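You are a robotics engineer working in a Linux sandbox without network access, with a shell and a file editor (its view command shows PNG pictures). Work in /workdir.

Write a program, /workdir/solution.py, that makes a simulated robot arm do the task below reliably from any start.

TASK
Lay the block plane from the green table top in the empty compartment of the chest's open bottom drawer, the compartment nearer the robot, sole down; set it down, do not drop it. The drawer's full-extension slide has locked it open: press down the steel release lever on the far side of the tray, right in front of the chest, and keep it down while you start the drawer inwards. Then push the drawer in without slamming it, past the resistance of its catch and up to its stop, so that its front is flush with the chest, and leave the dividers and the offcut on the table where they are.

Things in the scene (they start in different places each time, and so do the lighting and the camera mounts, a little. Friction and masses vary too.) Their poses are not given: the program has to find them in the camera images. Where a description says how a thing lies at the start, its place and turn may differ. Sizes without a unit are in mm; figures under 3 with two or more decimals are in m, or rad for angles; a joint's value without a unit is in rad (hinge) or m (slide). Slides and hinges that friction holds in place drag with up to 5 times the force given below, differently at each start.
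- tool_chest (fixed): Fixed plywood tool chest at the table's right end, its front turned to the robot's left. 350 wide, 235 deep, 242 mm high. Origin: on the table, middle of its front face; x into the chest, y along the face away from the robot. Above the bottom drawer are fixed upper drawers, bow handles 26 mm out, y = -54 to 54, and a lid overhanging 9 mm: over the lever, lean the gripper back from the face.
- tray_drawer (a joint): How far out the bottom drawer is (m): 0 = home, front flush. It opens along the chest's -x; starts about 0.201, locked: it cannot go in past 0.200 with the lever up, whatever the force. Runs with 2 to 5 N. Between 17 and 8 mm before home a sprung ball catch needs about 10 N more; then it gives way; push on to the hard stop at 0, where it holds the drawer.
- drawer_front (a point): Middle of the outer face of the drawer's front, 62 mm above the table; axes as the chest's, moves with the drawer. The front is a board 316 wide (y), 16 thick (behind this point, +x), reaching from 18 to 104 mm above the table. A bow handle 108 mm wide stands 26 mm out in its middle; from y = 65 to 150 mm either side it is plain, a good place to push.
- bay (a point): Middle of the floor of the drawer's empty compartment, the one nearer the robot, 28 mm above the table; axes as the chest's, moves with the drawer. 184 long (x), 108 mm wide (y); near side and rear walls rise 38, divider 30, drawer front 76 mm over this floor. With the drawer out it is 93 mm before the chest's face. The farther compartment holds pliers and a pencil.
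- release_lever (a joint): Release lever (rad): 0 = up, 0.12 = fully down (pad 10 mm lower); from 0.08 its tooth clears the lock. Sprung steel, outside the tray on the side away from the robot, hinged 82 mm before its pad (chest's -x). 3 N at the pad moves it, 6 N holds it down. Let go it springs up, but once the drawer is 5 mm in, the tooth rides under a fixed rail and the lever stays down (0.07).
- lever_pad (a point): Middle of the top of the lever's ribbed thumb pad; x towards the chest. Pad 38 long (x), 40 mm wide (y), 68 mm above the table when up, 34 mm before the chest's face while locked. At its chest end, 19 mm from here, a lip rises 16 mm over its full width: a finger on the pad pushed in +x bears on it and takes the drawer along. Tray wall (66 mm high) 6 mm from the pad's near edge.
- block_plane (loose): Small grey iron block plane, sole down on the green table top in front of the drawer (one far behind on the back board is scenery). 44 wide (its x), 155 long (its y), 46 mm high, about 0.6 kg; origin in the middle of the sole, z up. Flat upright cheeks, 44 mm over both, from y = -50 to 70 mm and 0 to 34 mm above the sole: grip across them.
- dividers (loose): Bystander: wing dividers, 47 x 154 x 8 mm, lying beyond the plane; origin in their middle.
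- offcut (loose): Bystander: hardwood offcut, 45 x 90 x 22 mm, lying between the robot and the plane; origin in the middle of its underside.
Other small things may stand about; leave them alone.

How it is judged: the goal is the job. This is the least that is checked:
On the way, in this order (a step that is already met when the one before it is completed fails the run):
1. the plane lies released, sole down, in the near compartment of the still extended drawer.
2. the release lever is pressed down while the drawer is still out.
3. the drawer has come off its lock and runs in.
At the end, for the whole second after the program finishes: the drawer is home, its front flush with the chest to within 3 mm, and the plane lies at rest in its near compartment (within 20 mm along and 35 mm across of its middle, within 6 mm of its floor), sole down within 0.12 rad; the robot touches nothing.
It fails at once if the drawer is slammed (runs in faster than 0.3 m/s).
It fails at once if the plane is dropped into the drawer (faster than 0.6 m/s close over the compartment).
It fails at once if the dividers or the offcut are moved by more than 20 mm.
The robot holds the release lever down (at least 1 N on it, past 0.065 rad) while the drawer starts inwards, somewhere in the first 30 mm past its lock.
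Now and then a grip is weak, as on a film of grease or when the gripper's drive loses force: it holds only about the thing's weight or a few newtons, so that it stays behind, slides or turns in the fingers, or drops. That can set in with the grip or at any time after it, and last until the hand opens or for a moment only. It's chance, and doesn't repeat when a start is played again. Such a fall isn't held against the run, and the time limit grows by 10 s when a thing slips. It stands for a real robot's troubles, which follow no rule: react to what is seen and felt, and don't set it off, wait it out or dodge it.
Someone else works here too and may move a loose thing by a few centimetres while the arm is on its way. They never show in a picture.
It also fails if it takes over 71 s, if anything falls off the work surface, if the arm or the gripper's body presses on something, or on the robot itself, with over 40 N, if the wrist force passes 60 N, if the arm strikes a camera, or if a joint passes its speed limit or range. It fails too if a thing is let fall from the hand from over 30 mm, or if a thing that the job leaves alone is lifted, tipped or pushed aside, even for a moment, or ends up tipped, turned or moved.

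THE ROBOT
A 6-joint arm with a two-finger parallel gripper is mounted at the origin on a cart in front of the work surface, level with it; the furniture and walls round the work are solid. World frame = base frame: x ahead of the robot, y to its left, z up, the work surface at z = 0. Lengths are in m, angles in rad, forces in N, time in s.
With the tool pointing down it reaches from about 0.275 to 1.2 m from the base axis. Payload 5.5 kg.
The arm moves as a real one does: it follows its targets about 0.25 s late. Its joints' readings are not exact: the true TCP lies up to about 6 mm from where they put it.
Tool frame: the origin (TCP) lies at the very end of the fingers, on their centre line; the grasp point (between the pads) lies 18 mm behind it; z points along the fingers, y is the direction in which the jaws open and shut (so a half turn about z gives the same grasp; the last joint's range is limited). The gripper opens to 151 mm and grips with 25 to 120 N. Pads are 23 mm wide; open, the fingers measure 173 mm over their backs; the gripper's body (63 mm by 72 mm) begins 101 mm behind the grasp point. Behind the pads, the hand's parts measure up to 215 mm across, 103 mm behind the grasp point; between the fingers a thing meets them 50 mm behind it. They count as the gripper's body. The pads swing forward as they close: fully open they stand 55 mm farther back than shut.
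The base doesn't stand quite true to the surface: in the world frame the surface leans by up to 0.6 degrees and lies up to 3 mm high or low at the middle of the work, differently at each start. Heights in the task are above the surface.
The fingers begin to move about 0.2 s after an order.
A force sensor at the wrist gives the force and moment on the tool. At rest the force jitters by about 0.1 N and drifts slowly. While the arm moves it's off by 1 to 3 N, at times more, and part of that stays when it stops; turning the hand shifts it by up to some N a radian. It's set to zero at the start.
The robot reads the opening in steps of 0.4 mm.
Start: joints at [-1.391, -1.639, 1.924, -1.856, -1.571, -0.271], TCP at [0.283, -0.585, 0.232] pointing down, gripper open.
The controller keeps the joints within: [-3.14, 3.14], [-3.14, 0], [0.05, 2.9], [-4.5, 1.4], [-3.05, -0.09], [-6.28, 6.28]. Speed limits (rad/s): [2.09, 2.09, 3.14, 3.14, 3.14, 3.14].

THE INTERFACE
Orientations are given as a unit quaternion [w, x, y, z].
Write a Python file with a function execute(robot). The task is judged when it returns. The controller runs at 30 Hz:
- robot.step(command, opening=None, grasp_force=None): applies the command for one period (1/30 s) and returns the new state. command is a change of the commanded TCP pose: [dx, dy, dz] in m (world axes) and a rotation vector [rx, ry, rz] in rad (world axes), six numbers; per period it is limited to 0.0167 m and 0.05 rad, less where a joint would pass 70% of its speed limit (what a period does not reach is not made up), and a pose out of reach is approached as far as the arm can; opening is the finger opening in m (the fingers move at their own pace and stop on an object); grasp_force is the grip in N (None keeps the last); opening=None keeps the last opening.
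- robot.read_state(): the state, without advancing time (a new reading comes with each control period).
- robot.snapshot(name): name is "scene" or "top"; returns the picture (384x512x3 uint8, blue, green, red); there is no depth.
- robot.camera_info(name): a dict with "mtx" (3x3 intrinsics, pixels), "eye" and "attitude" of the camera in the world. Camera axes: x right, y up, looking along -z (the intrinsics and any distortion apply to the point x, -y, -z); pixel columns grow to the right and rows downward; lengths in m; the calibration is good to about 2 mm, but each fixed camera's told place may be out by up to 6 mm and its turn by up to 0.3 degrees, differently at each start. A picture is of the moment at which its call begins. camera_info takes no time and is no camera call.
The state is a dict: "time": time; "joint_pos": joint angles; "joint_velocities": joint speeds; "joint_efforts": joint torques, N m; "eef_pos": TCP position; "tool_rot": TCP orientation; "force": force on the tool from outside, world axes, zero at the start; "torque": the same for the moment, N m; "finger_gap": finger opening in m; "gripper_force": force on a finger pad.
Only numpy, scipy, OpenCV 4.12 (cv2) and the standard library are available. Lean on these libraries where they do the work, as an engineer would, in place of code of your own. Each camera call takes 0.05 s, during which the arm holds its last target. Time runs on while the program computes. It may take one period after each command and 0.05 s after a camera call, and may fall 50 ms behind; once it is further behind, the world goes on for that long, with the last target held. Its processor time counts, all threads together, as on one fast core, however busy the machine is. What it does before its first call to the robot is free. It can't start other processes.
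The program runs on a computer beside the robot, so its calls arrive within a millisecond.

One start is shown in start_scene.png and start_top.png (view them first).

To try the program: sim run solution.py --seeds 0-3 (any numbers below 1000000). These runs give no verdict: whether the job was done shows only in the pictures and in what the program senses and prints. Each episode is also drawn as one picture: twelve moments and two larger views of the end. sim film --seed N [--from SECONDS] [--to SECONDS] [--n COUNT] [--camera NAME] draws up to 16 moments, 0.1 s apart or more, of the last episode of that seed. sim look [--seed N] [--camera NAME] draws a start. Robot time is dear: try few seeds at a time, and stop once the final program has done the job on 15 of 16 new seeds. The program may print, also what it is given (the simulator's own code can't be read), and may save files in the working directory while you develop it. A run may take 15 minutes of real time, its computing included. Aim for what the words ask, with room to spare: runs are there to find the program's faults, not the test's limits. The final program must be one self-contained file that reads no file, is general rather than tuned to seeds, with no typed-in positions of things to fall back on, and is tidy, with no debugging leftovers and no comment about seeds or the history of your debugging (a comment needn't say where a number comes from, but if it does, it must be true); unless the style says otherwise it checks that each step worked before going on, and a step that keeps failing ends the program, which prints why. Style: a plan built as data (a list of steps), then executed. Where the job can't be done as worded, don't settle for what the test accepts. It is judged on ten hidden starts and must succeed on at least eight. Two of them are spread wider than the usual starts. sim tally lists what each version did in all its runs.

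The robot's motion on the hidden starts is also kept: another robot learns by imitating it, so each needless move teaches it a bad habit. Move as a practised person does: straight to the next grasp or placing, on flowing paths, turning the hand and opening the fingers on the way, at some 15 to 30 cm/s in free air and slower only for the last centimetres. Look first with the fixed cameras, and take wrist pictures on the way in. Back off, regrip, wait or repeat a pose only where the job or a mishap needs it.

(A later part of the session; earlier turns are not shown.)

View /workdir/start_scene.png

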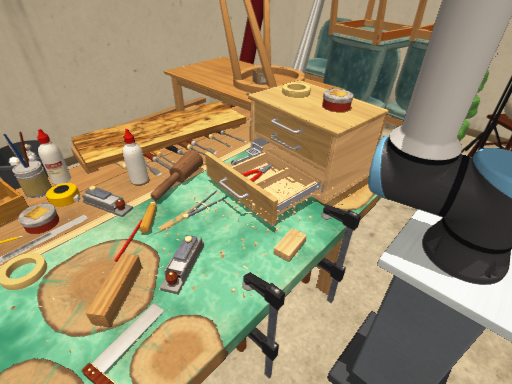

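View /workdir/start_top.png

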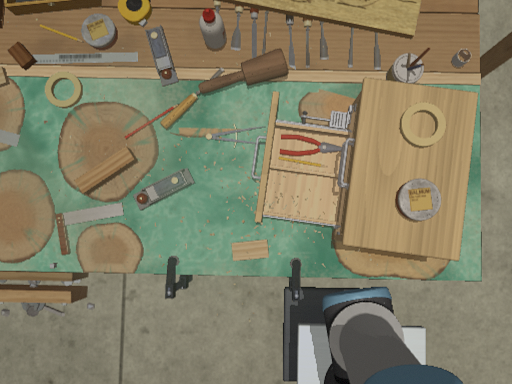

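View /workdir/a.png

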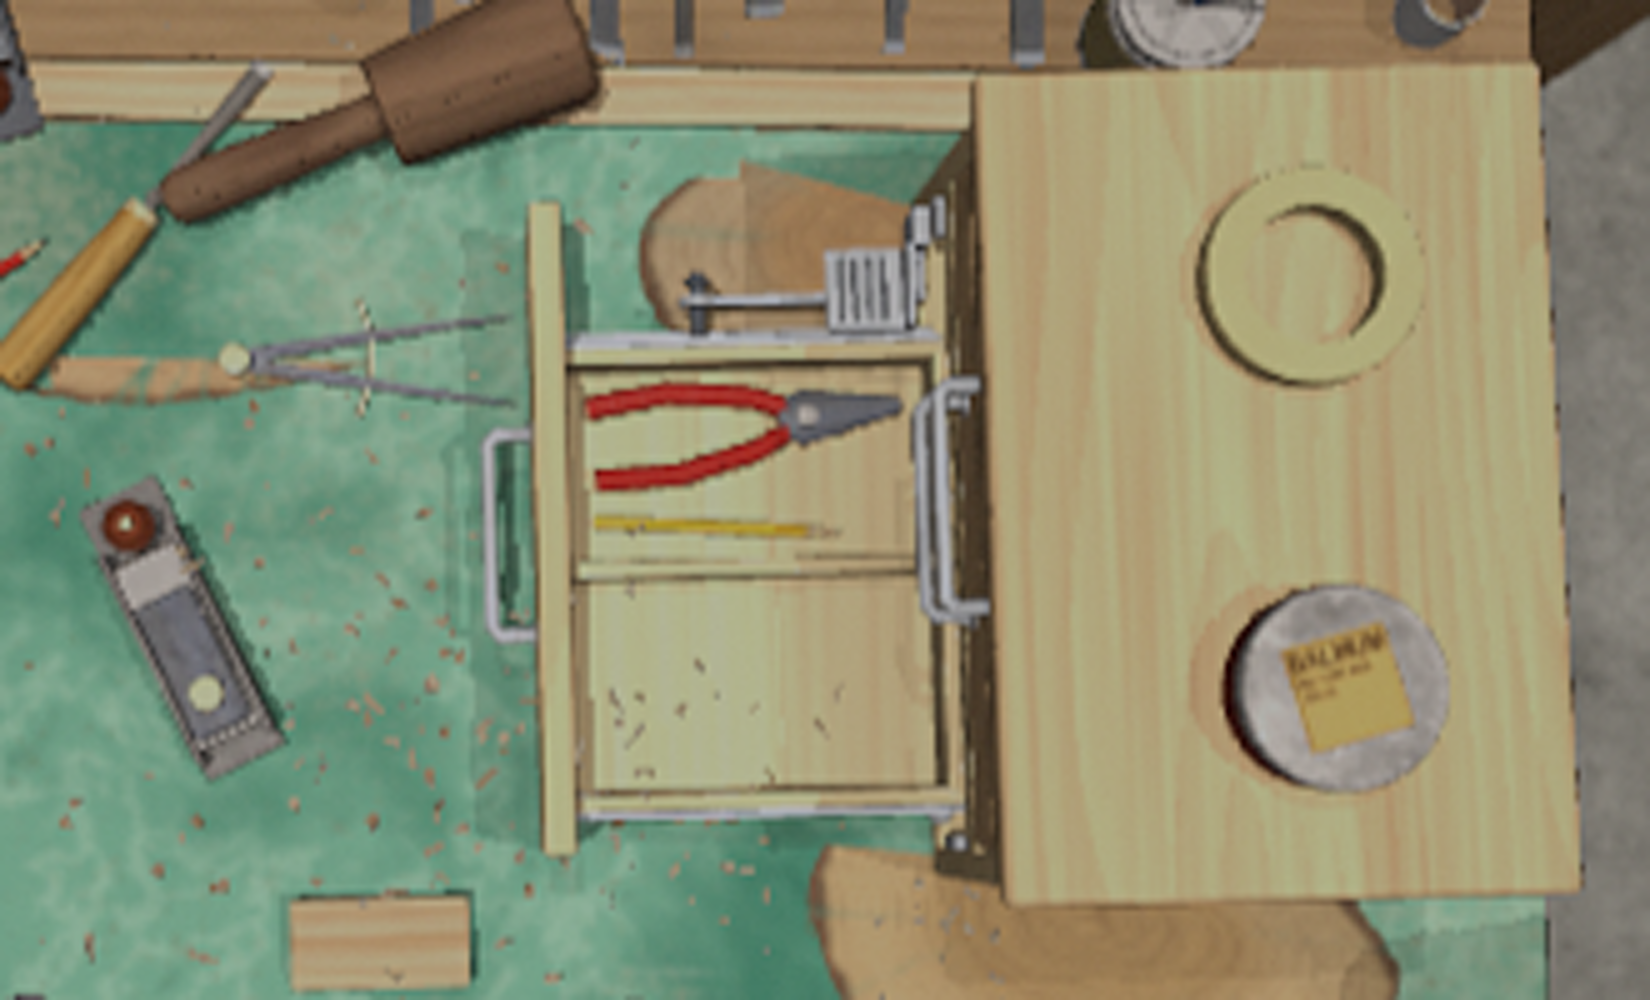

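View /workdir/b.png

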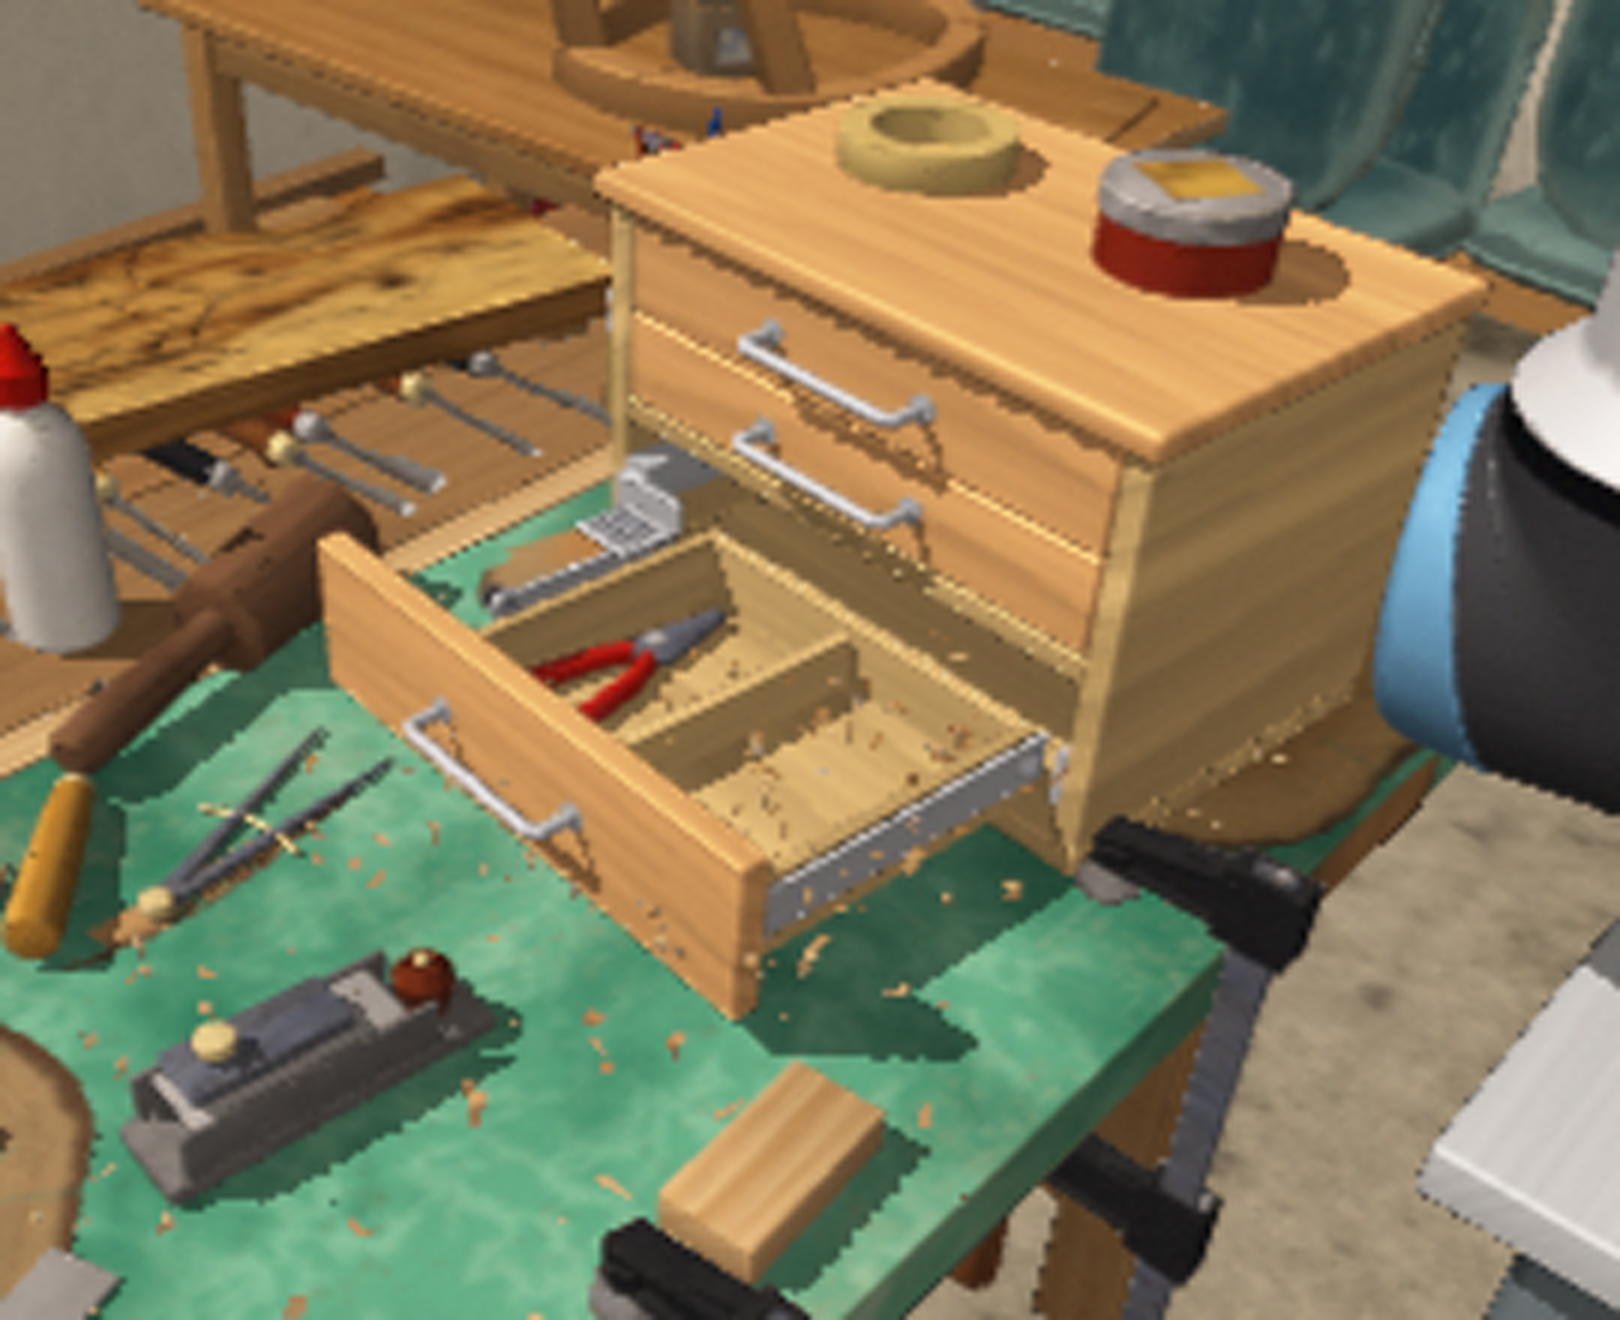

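```bash
cd /workdir; cat > v0.py <<'E'
import numpy as np, cv2, pickle, time
from scipy.spatial.transform import Rotation as Rot
from scipy.optimize import least_squares
class Cam:
    def __init__(s,info):
        s.K=np.array(info['mtx']); s.eye=np.array(info['eye'])
        s.R=Rot.from_quat(info['attitude'],scalar_first=True).as_matrix()@np.diag([1,-1,-1])
    def project(s,P):
        q=(P-s.eye)@s.R@s.K.T
        return q[...,:2]/q[...,2:]
def place(p,P):
    c,s=np.cos(p[2]),np.sin(p[2])
    return np.asarray(P)@np.array([[c,s,0],[-s,c,0],[0,0,1]])+[p[0],p[1],0]
def rect(cam,img,pose,xs,ys,z,interp=cv2.INTER_LINEAR):
    X,Y=np.meshgrid(xs,ys)
    uv=cam.project(place(pose,np.dstack([X,Y,X*0+z]))).astype(np.float32)
    return cv2.remap(img,uv,None,interp)
def load(s):
    d=pickle.load(open(f'data/s{s}.pkl','rb'))
    return {n:(Cam(d[n][1]),d[n][0]) for n in('top','scene')}
def coarse(cam,img):
    f=img.astype(np.float32)+4
    wood=np.clip((np.log(f[...,2]/f[...,1])+.2)/.15,-1,1)
    g=.004; ax=np.arange(-.55,.55,g)
    tx=np.arange(-.26,0,g); ty=np.arange(-.19,.19,g); X,Y=np.meshgrid(tx,ty)
    T=-np.ones(X.shape,np.float32)
    T[(X>-.15)&(Y>.085)]=0; T[(X>-.08)&(Y<-.14)]=0
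    T[(X>-.19)&(Y>-.14)&(Y<.085)]=.5
    T[(X>-.201)&(X<-.185)&(abs(Y)<.158)]=3
    best=(-1e9,)
    for a in np.radians(np.arange(-130,-49,2)):
        p=[*cam.eye[:2],a]
        r=cv2.matchTemplate(rect(cam,wood,p,ax,ax,.1),T,cv2.TM_CCORR)
        _,m,_,(i,j)=cv2.minMaxLoc(r)
        if m>best[0]: best=(m,[*place(p,[ax[i]-tx[0],ax[j]-ty[0],0])[:2],a])
    return best[0]/abs(T).sum(),np.array(best[1])
def edge_obs(cam,img,A,B,R):
    a=cam.project(A); t=cam.project(B)-a; t/=np.linalg.norm(t,axis=1)[:,None]; n=t[:,::-1]*[1,-1]
    o=np.arange(-R-.75,R+.76,.25)
    pr=0
    for k in(-1,0,1): pr=pr+cv2.remap(img,(a[:,None]+o[None,:,None]*n[:,None]+k*t[:,None]).astype(np.float32),None,cv2.INTER_LINEAR)/3
    g=np.linalg.norm(pr[:,6:]-pr[:,:-6],axis=2); oo=o[3:-3]
    i=np.argmax(g*np.exp(-.5*(oo/R)**2*.7),1)
    return a+oo[i][:,None]*n,n,g[np.arange(len(i)),i],oo[i]
def samples(edges,step=8):
    A=[];B=[];I=[]
    for k,(p,q) in enumerate(edges):
        p=np.array(p,float);q=np.array(q,float);L=np.linalg.norm(q-p);m=max(3,int(L/step))
        P=p+((np.arange(m)+1)/(m+1))[:,None]*(q-p);A.append(P);B.append(P+(q-p)/L);I+=[k]*m
    return np.vstack(A)/1e3,np.vstack(B)/1e3,np.array(I)
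if __name__=='__main__':
    E=[((-201,-158,104),(-201,158,104)),((-185,-158,104),(-185,-140,104)),((-185,100,104),(-185,158,104)),((-201,-158,104),(-185,-158,104)),((-201,158,104),(-185,158,104))]
    A,B,I=samples(E,3)
    P={}
    for s in range(24):
        v=load(s);cam,img=v['top'];t=time.time();m,p=coarse(cam,img);p0=p
        f=img.astype(np.float32); ch=np.dstack([f[...,2]-f[...,1]]*2)
        for R in(3,2,1.5):
            u,n,g,_=edge_obs(cam,ch,place(p,A),place(p,B),R)
            p=least_squares(lambda p:((cam.project(place(p,A))-u)*n).sum(1),p,loss='cauchy',f_scale=.5).x
        print(s,round(m,2),p.round(3),((p-p0)*1e3).round(1),round(time.time()-t,2));P[s]=p
    pickle.dump(P,open('P.pkl','wb'))
    for z in(.066,.242):
        xs=np.arange(-.25,.27,.0004);ys=np.arange(.2,-.2,-.0004)
        im=np.mean([rect(*load(s)['top'],P[s],xs,ys,z,cv2.INTER_CUBIC) for s in P],0).astype(np.uint8)
        for x in range(-240,270,20): cv2.putText(im,str(x),(int((x+250)*2.5)-12,12),0,.35,(255,255,255));im[15::10,int((x+250)*2.5)]=255
        for y in range(-180,200,20): cv2.putText(im,str(y),(0,int((200-y)*2.5)),0,.35,(255,255,255));im[int((200-y)*2.5),::10]=255
        cv2.imwrite('a.png' if z<.1 else 'b.png',im)
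E
python3 v0.py
```

View /workdir/a.png

View /workdir/b.png

```text
0 0.74 [ 0.51   0.011 -1.693] [ -1.6   0.9 -17.2] 0.16
1 0.73 [ 0.568 -0.003 -1.465] [-3.1  1.   1.1] 0.15
2 0.69 [ 0.542 -0.034 -1.68 ] [ -3.6   0.1 -39.4] 0.15
3 0.69 [ 0.492  0.057 -1.55 ] [ -1.7   0.3 -14.4] 0.11
4 0.72 [ 0.542  0.045 -1.677] [ 0.8  3.2 -1.3] 0.15
5 0.72 [ 0.544  0.006 -1.629] [ 3.   0.7 11.1] 0.16
6 0.68 [ 0.574  0.057 -1.601] [ 5.7 -0.6  5. ] 0.16
7 0.69 [ 0.565 -0.029 -1.653] [  0.9   2.1 -12.3] 0.16
8 0.62 [ 0.534 -0.035 -1.506] [ 0.2  3.6 -4.7] 0.12
9 0.76 [ 0.569  0.004 -1.51 ] [-0.2  0.1 -8.9] 0.12
10 0.6 [ 0.585 -0.013 -1.66 ] [ -1.    0.  -19.3] 0.13
11 0.76 [ 0.512  0.107 -1.685] [ 2.   1.1 -9.2] 0.17
12 0.75 [ 0.546  0.023 -1.652] [  1.3   2.8 -11.7] 0.16
13 0.7 [ 0.533 -0.014 -1.632] [ 1.4 -1.1  8.2] 0.12
14 0.67 [ 0.524 -0.028 -1.485] [ 1.9  1.7 16.5] 0.12
15 0.73 [ 0.516  0.036 -1.68 ] [ 1.6 -1.  -4.7] 0.17
16 0.78 [ 0.483  0.023 -1.61 ] [-1.7  0.6 -4. ] 0.12
17 0.67 [ 0.518 -0.017 -1.607] [ 4.7  1.2 -1.2] 0.17
18 0.67 [ 0.568  0.039 -1.67 ] [4.  1.9 5.3] 0.17
19 0.67 [ 0.512 -0.011 -1.675] [3.2 2.4 0.6] 0.14
20 0.68 [ 0.511 -0.036 -1.564] [4.8 0.1 6.5] 0.16
21 0.62 [ 0.581 -0.028 -1.678] [ -0.5  -0.9 -37.6] 0.12
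22 0.73 [ 0.554  0.022 -1.539] [ 1.2  0.7 -3.3] 0.11
23 0.74 [ 0.521  0.032 -1.669] [1.9 2.  6. ] 0.11
```

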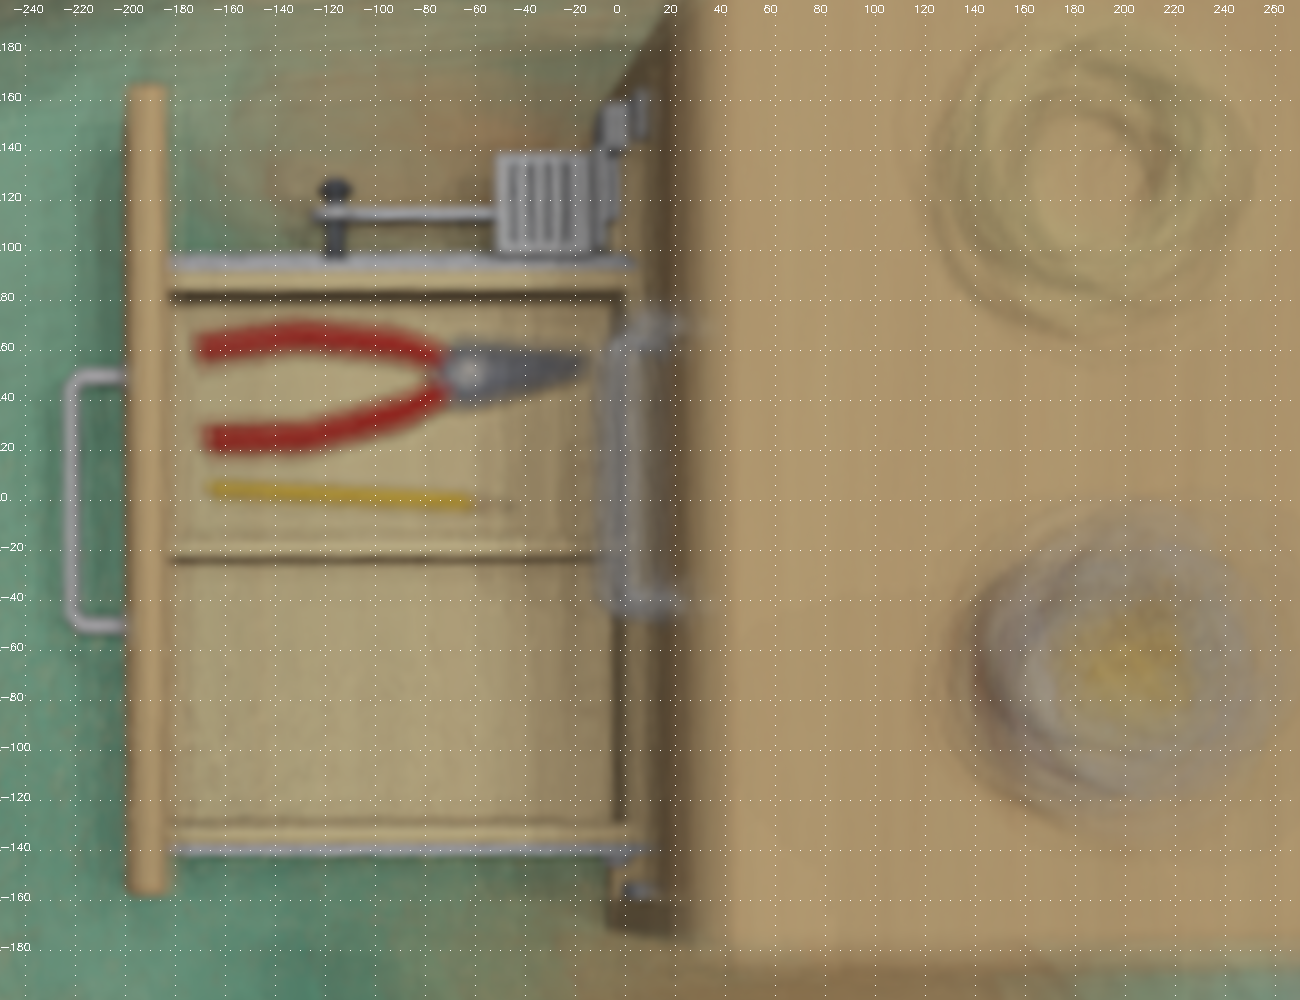

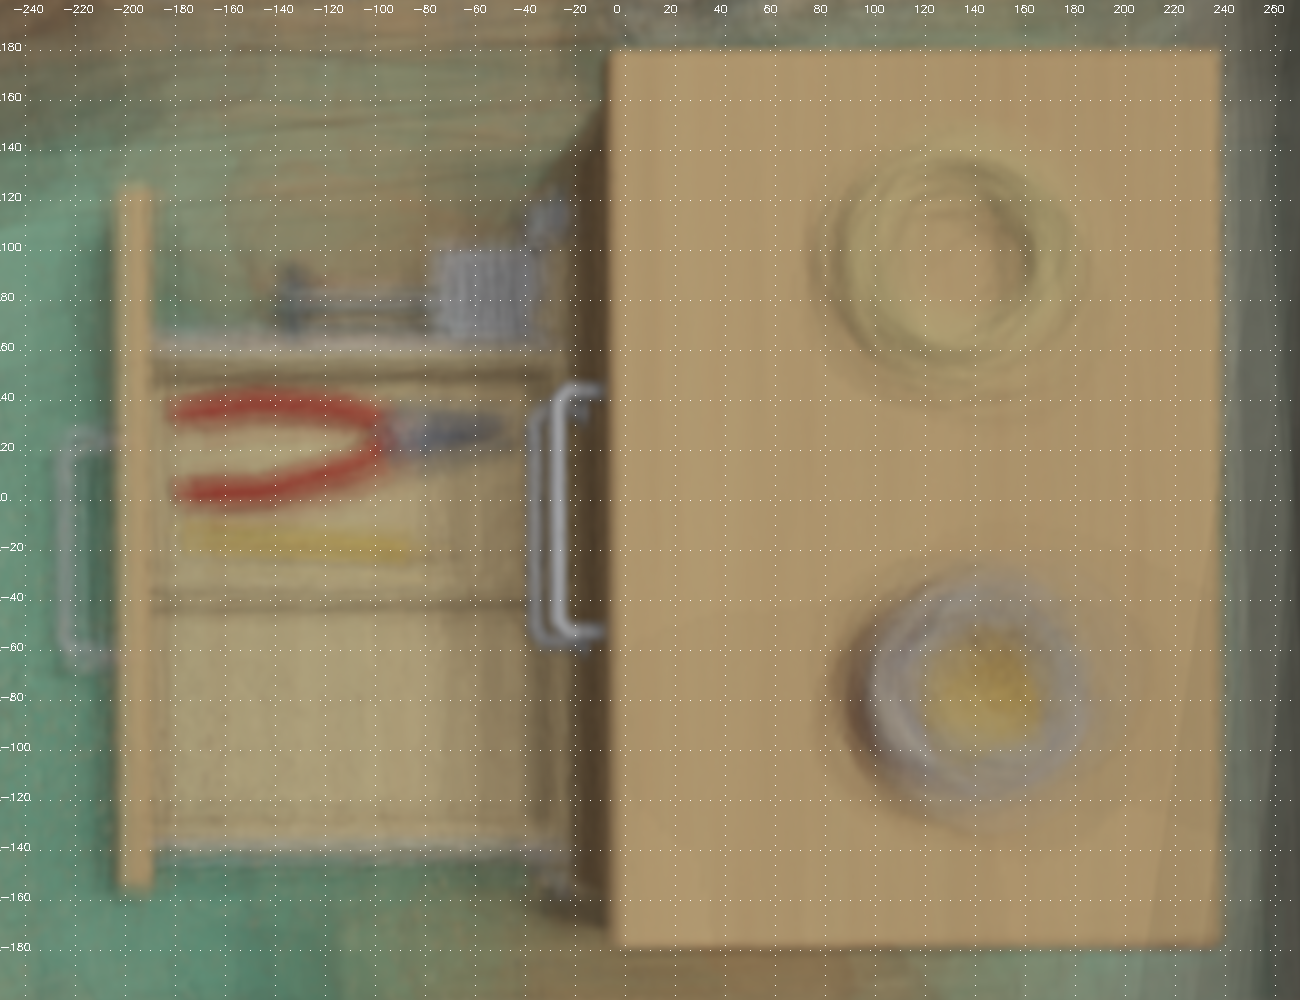

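```bash
cd /workdir; cat > v1.py <<'E'
from v0 import *
import copy
P=pickle.load(open('P.pkl','rb'))
lid=[((-9,179,241),(239,179,241)),((239,179,241),(239,-179,241)),((-8,-179,241),(-8,179,241)),((-9,-178,241),(239,-178,241))]
ED={'top':lid+[((-201,-158,103),(-201,158,103)),((-185,100,103),(-185,158,103)),((-201,-158,103),(-185,-158,103)),((-201,158,103),(-185,158,103)),((-180,85,66),(-20,85,66)),((-53,139,68),(-15,139,68)),((-53,120,68),(-53,139,68))],
'scene':lid+[((-201,-158,18),(-201,158,18)),((-201,158,18),(-201,158,104)),((-185,-158,18),(-185,-158,104)),((-185,-158,104),(-185,158,104)),((-201,-158,103),(-201,158,103)),((0,-175,10),(0,-175,225)),((0,175,80),(0,175,225)),((-170,-138,66),(-10,-138,66))]}
S={n:samples(e) for n,e in ED.items()}
def adj(cam,d):
    c=copy.copy(cam);c.eye=cam.eye+d[:3];c.R=Rot.from_rotvec(d[3:]).as_matrix()@cam.R;return c
def W(x,A):
    Q=place(x[:3],A); c=np.array([.5,.25,0])
    return Rot.from_rotvec([x[3],x[4],0]).apply(Q-c)+c+[0,0,x[5]]
sig=np.r_[.005,.005,.0017,([.003]*3+[.0025]*3)*2]
if __name__=='__main__':
  res={n:[] for n in S};X={};ims=[]
  for s in range(24):
    v=load(s);x=np.r_[P[s],np.zeros(15)];t=time.time()
    cams=lambda x:{'top':adj(v['top'][0],x[6:12]),'scene':adj(v['scene'][0],x[12:])}
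    f={n:np.log(v[n][1].astype(np.float32)+10) for n in v}
    f={n:g-.7*g.mean(2,keepdims=True) for n,g in f.items()}
    for R in(5,3,2,1.5):
        C=cams(x);O={n:edge_obs(C[n],f[n],W(x,S[n][0]),W(x,S[n][1]),R) for n in S}
        def r(x):
            C=cams(x)
            return [((C[n].project(W(x,S[n][0]))-O[n][0])*O[n][1]).sum(1) for n in S]
        def fun(x):
            e=np.concatenate(r(x));k=R/4
            return np.r_[np.sign(e)*k*np.sqrt(np.log1p((e/k)**2))/1.5,x[3:]/sig]
        x=least_squares(fun,x,method='lm',x_scale=.003).x
    e=r(x)
    for n,ee in zip(S,e): res[n].append([np.median(ee[S[n][2]==k]) for k in range(len(ED[n]))])
    print(s,((x[:3]-P[s])*1e3).round(1),(x[3:]*1e3).round(0),[round(np.mean(abs(q)<.7),2) for q in e],round(time.time()-t,2));X[s]=x
    im=cv2.resize(v['scene'][1],None,fx=3,fy=3,interpolation=cv2.INTER_CUBIC)
    for u in cams(x)['scene'].project(W(x,S['scene'][0])): cv2.circle(im,tuple(np.round(u*3+1).astype(int)),1,(255,0,0),-1)
    ims.append(im[180:720,570:1270])
  np.set_printoptions(linewidth=200,suppress=True)
  for n in res: print(n,np.median(res[n],0).round(2),np.std(res[n],0).round(2),sep='\n')
  pickle.dump(X,open('X.pkl','wb'))
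  cv2.imwrite('a.png',np.vstack([np.hstack([ims[i] for i in r]) for r in((0,2,10),(20,21,23))]))
E
python3 v1.py
```

View /workdir/a.png

```text
0 [-4.7 -4.7  2.1] [ 4. -1.  0. -2. -2. -2. -2.  2. -0.  2.  2.  1. -0. -1.  1.] [np.float64(0.79), np.float64(0.92)] 0.13
1 [ 4.3 -8.2  1.1] [ 4.  2. -1.  2. -2.  0. -2. -2. -0. -2.  2.  2. -0. -0. -0.] [np.float64(0.73), np.float64(0.9)] 0.14
2 [-3.3 -1.6  9.8] [ 4. -5. -1. -1.  0. -3.  0.  2. -0.  1. -0.  6. -3. -1.  1.] [np.float64(0.73), np.float64(0.94)] 0.13
3 [ 0.6  3.4 -1.6] [-0. -7. -1.  0.  2.  0.  1. -0. -0. -0. -2.  2. -1.  1. -0.] [np.float64(0.85), np.float64(0.82)] 0.12
4 [ 3.5 -1.7  5.9] [-3.  3. -0.  2. -1.  2. -1. -1.  1. -2.  1. -2.  1.  0. -1.] [np.float64(0.83), np.float64(0.86)] 0.12
5 [ 4.5 -2.   1.9] [ 4. -0. -1.  2. -0.  3. -2. -2.  1. -2.  0.  1.  0.  0. -1.] [np.float64(0.91), np.float64(0.85)] 0.12
6 [2.3 0.6 4.9] [ 0. -0.  1.  1.  0. -2.  0. -1.  0. -1. -0. -1.  0.  0. -1.] [np.float64(0.86), np.float64(0.91)] 0.1
7 [-1.9 -4.2 17.4] [ 4. -5. -1. -2. -0. -1. -1.  2. -0.  2.  0.  3. -1. -1.  1.] [np.float64(0.86), np.float64(0.82)] 0.16
8 [ 3.3 -4.8  2.8] [-1. -2.  0.  1. -0. -1. -0. -1.  0. -1.  0. -0.  1.  1. -1.] [np.float64(0.7), np.float64(0.92)] 0.11
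9 [-5.3 -2.9  6.3] [ 0. -1. -0. -2. -1. -2. -1.  2. -0.  2.  1.  2. -0. -1.  1.] [np.float64(0.83), np.float64(0.86)] 0.12
10 [ 1.8 -2.9  7.3] [ 4. -1.  0. -0. -1. -0. -1. -0.  0.  0.  1. -0. -0.  0.  0.] [np.float64(0.74), np.float64(0.87)] 0.11
11 [3.  0.4 0.6] [-4. -2. -2.  1. -0.  2. -0. -1.  0. -1.  0.  3. -0. -0. -1.] [np.float64(0.82), np.float64(0.94)] 0.1
12 [-1.4 -3.   0.9] [-3. -6.  0. -1. -1.  0. -1.  1. -0.  1.  1. -0.  2.  1.  1.] [np.float64(0.88), np.float64(0.85)] 0.11
13 [-4.6 -3.5  2.8] [-0. -1.  1. -2. -1. -2. -1.  2. -0.  2.  1.  1.  0. -0.  1.] [np.float64(0.76), np.float64(0.94)] 0.13
14 [ 1.1 -6.4 -0.7] [ 0. -5. -0.  1. -1. -0. -1. -0. -0. -1.  1.  1.  0.  1.  0.] [np.float64(0.64), np.float64(0.82)] 0.22
15 [-1.6 -4.6  2.5] [ 7. -4. -2. -1. -2.  1. -2.  1. -1.  1.  2.  5. -2. -1.  2.] [np.float64(0.87), np.float64(0.85)] 0.12
16 [2.1 2.6 1.2] [-1. -4. -0.  1.  1. -2.  1. -1.  0. -1. -1.  3. -1.  0. -1.] [np.float64(0.86), np.float64(0.91)] 0.11
17 [ 4.1 -3.6  3.3] [ 2. -3.  1.  3. -1. -4. -0. -2.  0. -3.  1.  1. -1.  1. -1.] [np.float64(0.77), np.float64(0.87)] 0.09
18 [ 0.5 -4.8 -3.1] [ 3. -5. -1. -0. -2.  2. -2.  0. -1.  0.  2.  2. -0.  1.  2.] [np.float64(0.91), np.float64(0.79)] 0.21
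19 [-2.2 -4.8 -0.3] [ 2. -3. -1. -1. -2.  0. -2.  1. -1.  1.  2.  2. -0. -0.  1.] [np.float64(0.83), np.float64(0.79)] 0.24
20 [-0.8 -4.  -3.4] [-3. -5.  1. -2.  1. -1.  0.  2. -1.  2. -1. -2.  2.  1.  1.] [np.float64(0.62), np.float64(0.83)] 0.18
21 [-0.9 -6.5  9.9] [-3. -1.  1. -0. -2. -2. -2.  1. -0.  0.  2. -2.  2. -0.  1.] [np.float64(0.84), np.float64(0.86)] 0.1
22 [-2.4  0.1  4.5] [ 0. -0. -1. -1.  0. -2. -0.  1.  0.  1. -0.  4. -1. -2.  0.] [np.float64(0.83), np.float64(0.93)] 0.08
23 [-2.9  0.6  2.9] [-3. -5.  0. -1.  1. -1.  0.  1.  0.  1. -1.  1.  1.  0. -0.] [np.float64(0.83), np.float64(0.85)] 0.11
top
[-0.83  0.23  0.2   0.26 -0.04  0.17 -0.24 -0.3   0.19 -0.13 -0.04]
[0.34 0.36 0.17 0.37 0.49 0.29 0.42 0.38 0.3  0.29 0.22]
scene
[-0.25 -0.07 -0.25  0.24  0.26 -0.01 -0.63 -0.01  0.02 -0.24 -0.02  0.25]
[0.15 0.14 0.13 0.27 0.11 0.15 0.24 0.1  0.11 0.37 0.13 0.29]
```

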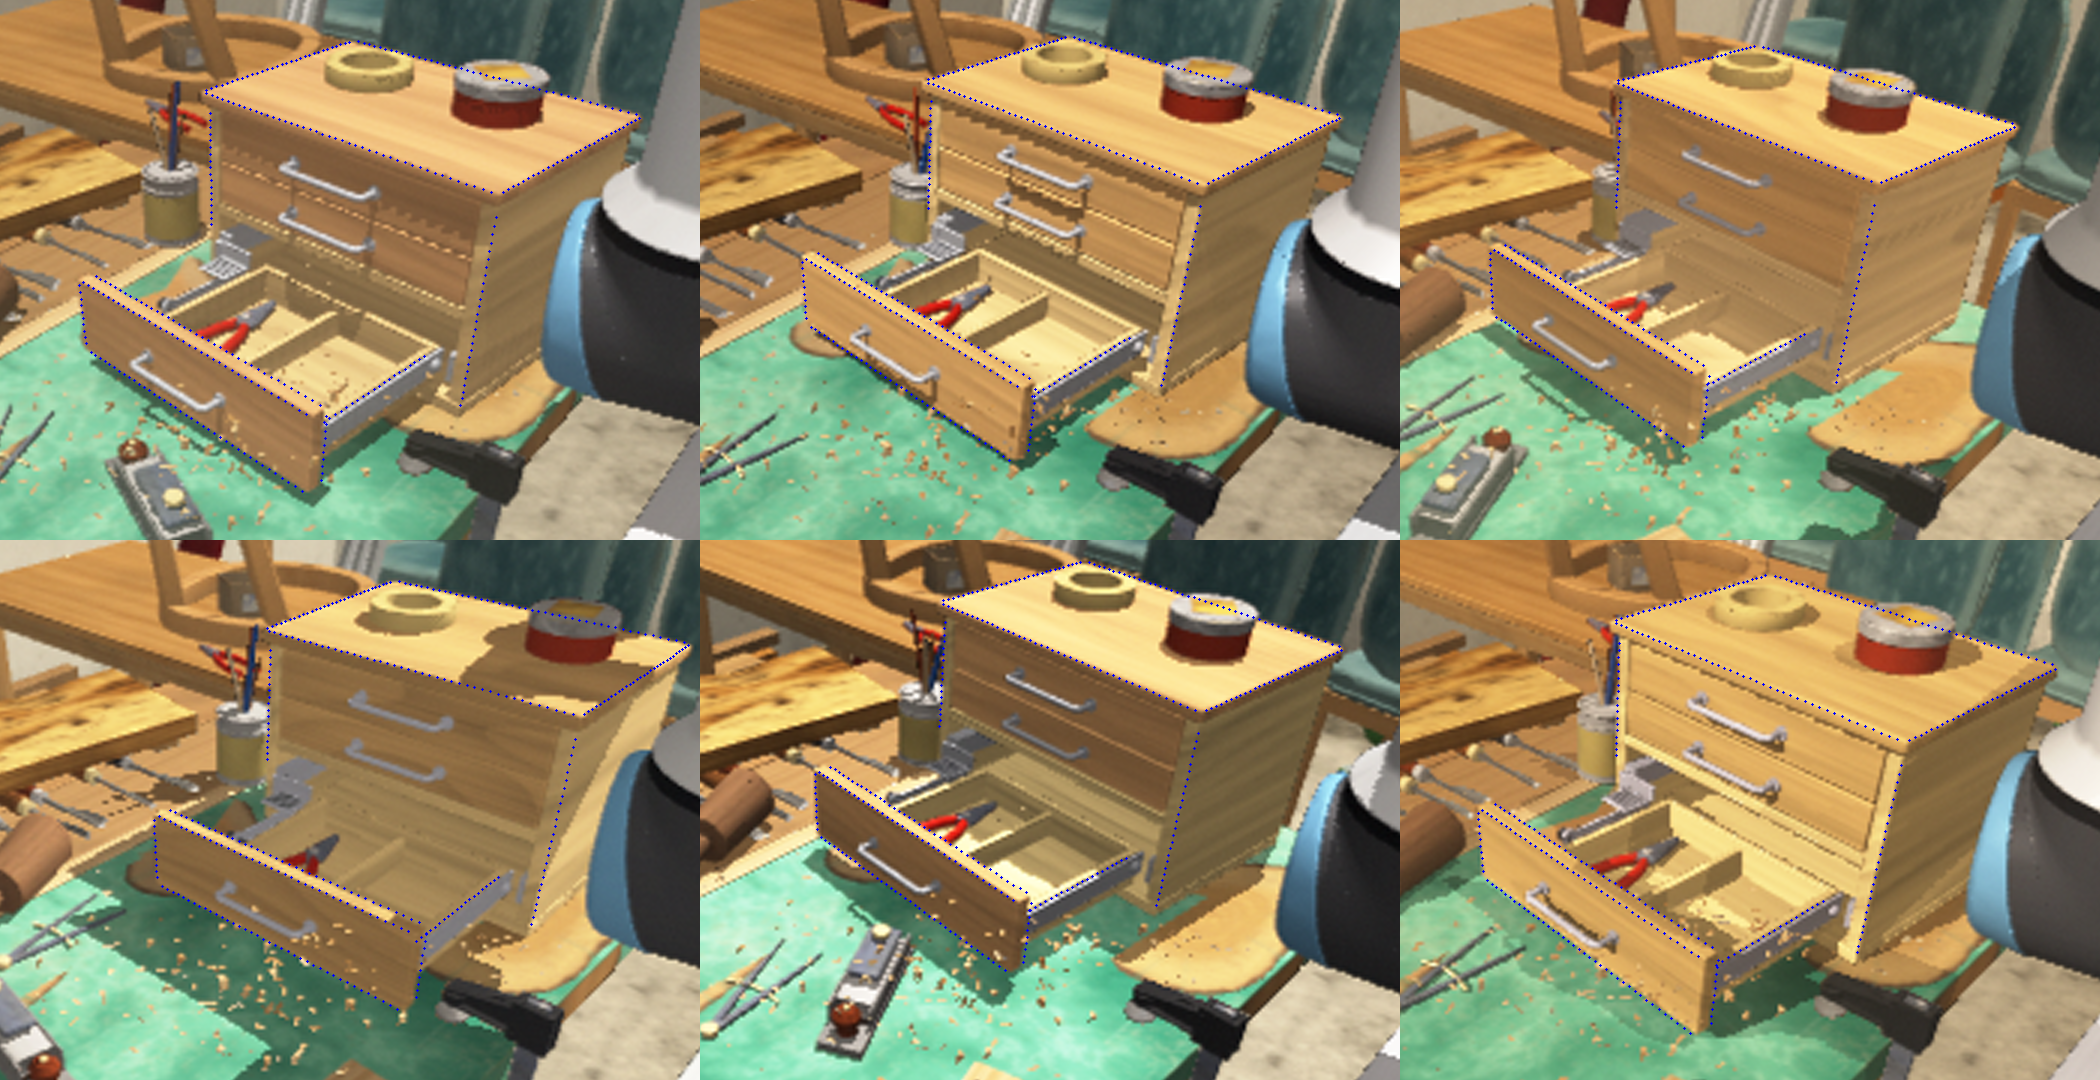

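```bash
cd /workdir; sed -i 's/179,241/178,241/g; s/239,/238,/g' v1.py; sed -i "s/s.K=np.array(info\['mtx'\]);/s.K=np.array(info['mtx']); s.K[:2,2]-=float(__import__('os').environ.get('OFF',0));/" v0.py
for o in 0.5 0; do OFF=$o python3 v1.py | tail -6; python3 -c "
import pickle,numpy as np
X=np.array(list(pickle.load(open('X.pkl','rb')).values()));print((X[:,3:].mean(0)*1e3).round(1),(X[:,3:].std(0)*1e3).round(1))"; done
cat > v2.py <<'E'
from v1 import *
X=pickle.load(open('X.pkl','rb'))
def grey(img):
    f=np.log(img.astype(np.float32)+6); rg=f[...,2]-f[...,1]; gb=f[...,1]-f[...,0]
    return np.exp(-(rg/.16)**2-(gb/.2)**2), np.clip((rg-.35)/.3,0,1)
Q={};T=[];Sx=[]
for s in range(24):
    v=load(s);x=X[s];cam=adj(v['top'][0],x[6:12]);img=v['top'][1]
    G,Rd=grey(img);g=.002
    xs=np.arange(.25,.68,g);ys=np.arange(.2,.55,g)
    m=(rect(cam,np.maximum(G,Rd),[0,0,0],xs,ys,.02)>.4).astype(np.uint8)
    m=cv2.morphologyEx(cv2.morphologyEx(m,cv2.MORPH_CLOSE,np.ones((3,3))),cv2.MORPH_OPEN,np.ones((3,3)))
    c=max(cv2.findContours(m,0,1)[0],key=cv2.contourArea);(cx,cy),(w,h),a=cv2.minAreaRect(c)
    p=np.array([xs[0]+cx*g,ys[0]+cy*g,np.radians(a+(90 if w>h else 0))])
    k=[rect(cam,Rd,p,np.linspace(-.01,.01,9),y+np.linspace(-.01,.01,9),.025).mean() for y in(-.06,.06)]
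    if k[1]>k[0]:p[2]+=np.pi
    Q[s]=p;print(s,p.round(3),round(w*2),round(h*2))
    T.append(rect(cam,img,p,np.arange(-.04,.04,.0002),np.arange(.1,-.1,-.0002),.03,2))
    sc=adj(v['scene'][0],x[12:]);u=sc.project(place(p,[0,0,.02]))
    Sx.append(cv2.resize(cv2.getRectSubPix(v['scene'][1],(80,70),tuple(np.round(u)+.5)),None,fx=4,fy=4,interpolation=2))
im=np.hstack([np.mean(T,0).astype(np.uint8)]+T[:3])
for y in range(-90,100,10): cv2.putText(im,str(y),(0,(100-y)*5),0,.35,(255,255,255));im[(100-y)*5,::10]=255
cv2.imwrite('a.png',im);cv2.imwrite('b.png',np.vstack([np.hstack(Sx[i*6:i*6+6]) for i in range(4)]))
pickle.dump(Q,open('Q.pkl','wb'))
E
python3 v2.py
```

View /workdir/a.png

View /workdir/b.png

```text
top
[-1.14  0.05  0.12  0.23 -0.05 -0.   -0.36 -0.27  0.18 -0.09 -0.04]
[0.38 0.38 0.14 0.35 0.43 0.3  0.44 0.42 0.27 0.35 0.22]
scene
[-0.25 -0.17 -0.25  0.21  0.26 -0.02 -0.72 -0.01  0.03 -0.25 -0.02  0.24]
[0.15 0.16 0.14 0.29 0.1  0.15 0.26 0.1  0.11 0.37 0.11 0.36]
[ 0.2 -2.3 -0.3 -0.2 -0.4 -1.  -0.4  0.2 -0.2  0.2  0.4  2.  -0.6 -0.1
  0.3] [3.1 2.5 0.8 1.5 1.  1.6 1.1 1.3 0.5 1.5 1.  2.  1.2 0.9 1. ]
top
[-1.07  0.02  0.13  0.24 -0.05 -0.02 -0.42 -0.29  0.17 -0.09 -0.04]
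[0.36 0.37 0.14 0.35 0.43 0.3  0.44 0.43 0.26 0.33 0.21]
scene
[-0.24 -0.09 -0.25  0.22  0.26 -0.02 -0.68 -0.01  0.03 -0.22 -0.03  0.25]
[0.15 0.16 0.13 0.32 0.11 0.16 0.25 0.1  0.11 0.35 0.13 0.32]
[-0.  -2.7 -0.1 -0.1 -0.6 -1.1 -0.6  0.2 -0.1  0.1  0.6  1.4 -0.2  0.2
  0.3] [3.  2.4 0.8 1.5 1.1 1.6 1.1 1.3 0.5 1.5 1.1 2.  1.2 0.9 1. ]
0 [0.283 0.374 3.142] 348 66
1 [0.283 0.374 3.142] 348 66
2 [0.283 0.374 3.142] 348 66
3 [0.283 0.374 3.142] 348 66
4 [0.283 0.374 3.142] 348 66
5 [0.285 0.374 3.142] 348 70
6 [0.284 0.374 3.142] 348 68
7 [0.281 0.374 3.142] 348 62
8 [0.285 0.374 3.142] 348 70
9 [0.285 0.374 3.142] 348 70
10 [0.283 0.374 3.142] 348 66
11 [0.492 0.457 6.17 ] 153 45
12 [0.283 0.374 3.142] 348 66
13 [0.283 0.374 3.142] 348 66
14 [0.282 0.374 3.142] 348 64
15 [0.388 0.364 1.819] 154 46
16 [0.283 0.374 3.142] 348 66
17 [0.283 0.374 3.142] 348 66
18 [0.285 0.374 3.142] 348 70
19 [0.284 0.374 3.142] 348 68
20 [0.573 0.417 4.524] 49 155
21 [0.284 0.374 3.142] 348 68
22 [0.281 0.374 3.142] 348 62
23 [0.283 0.374 3.142] 348 66
```

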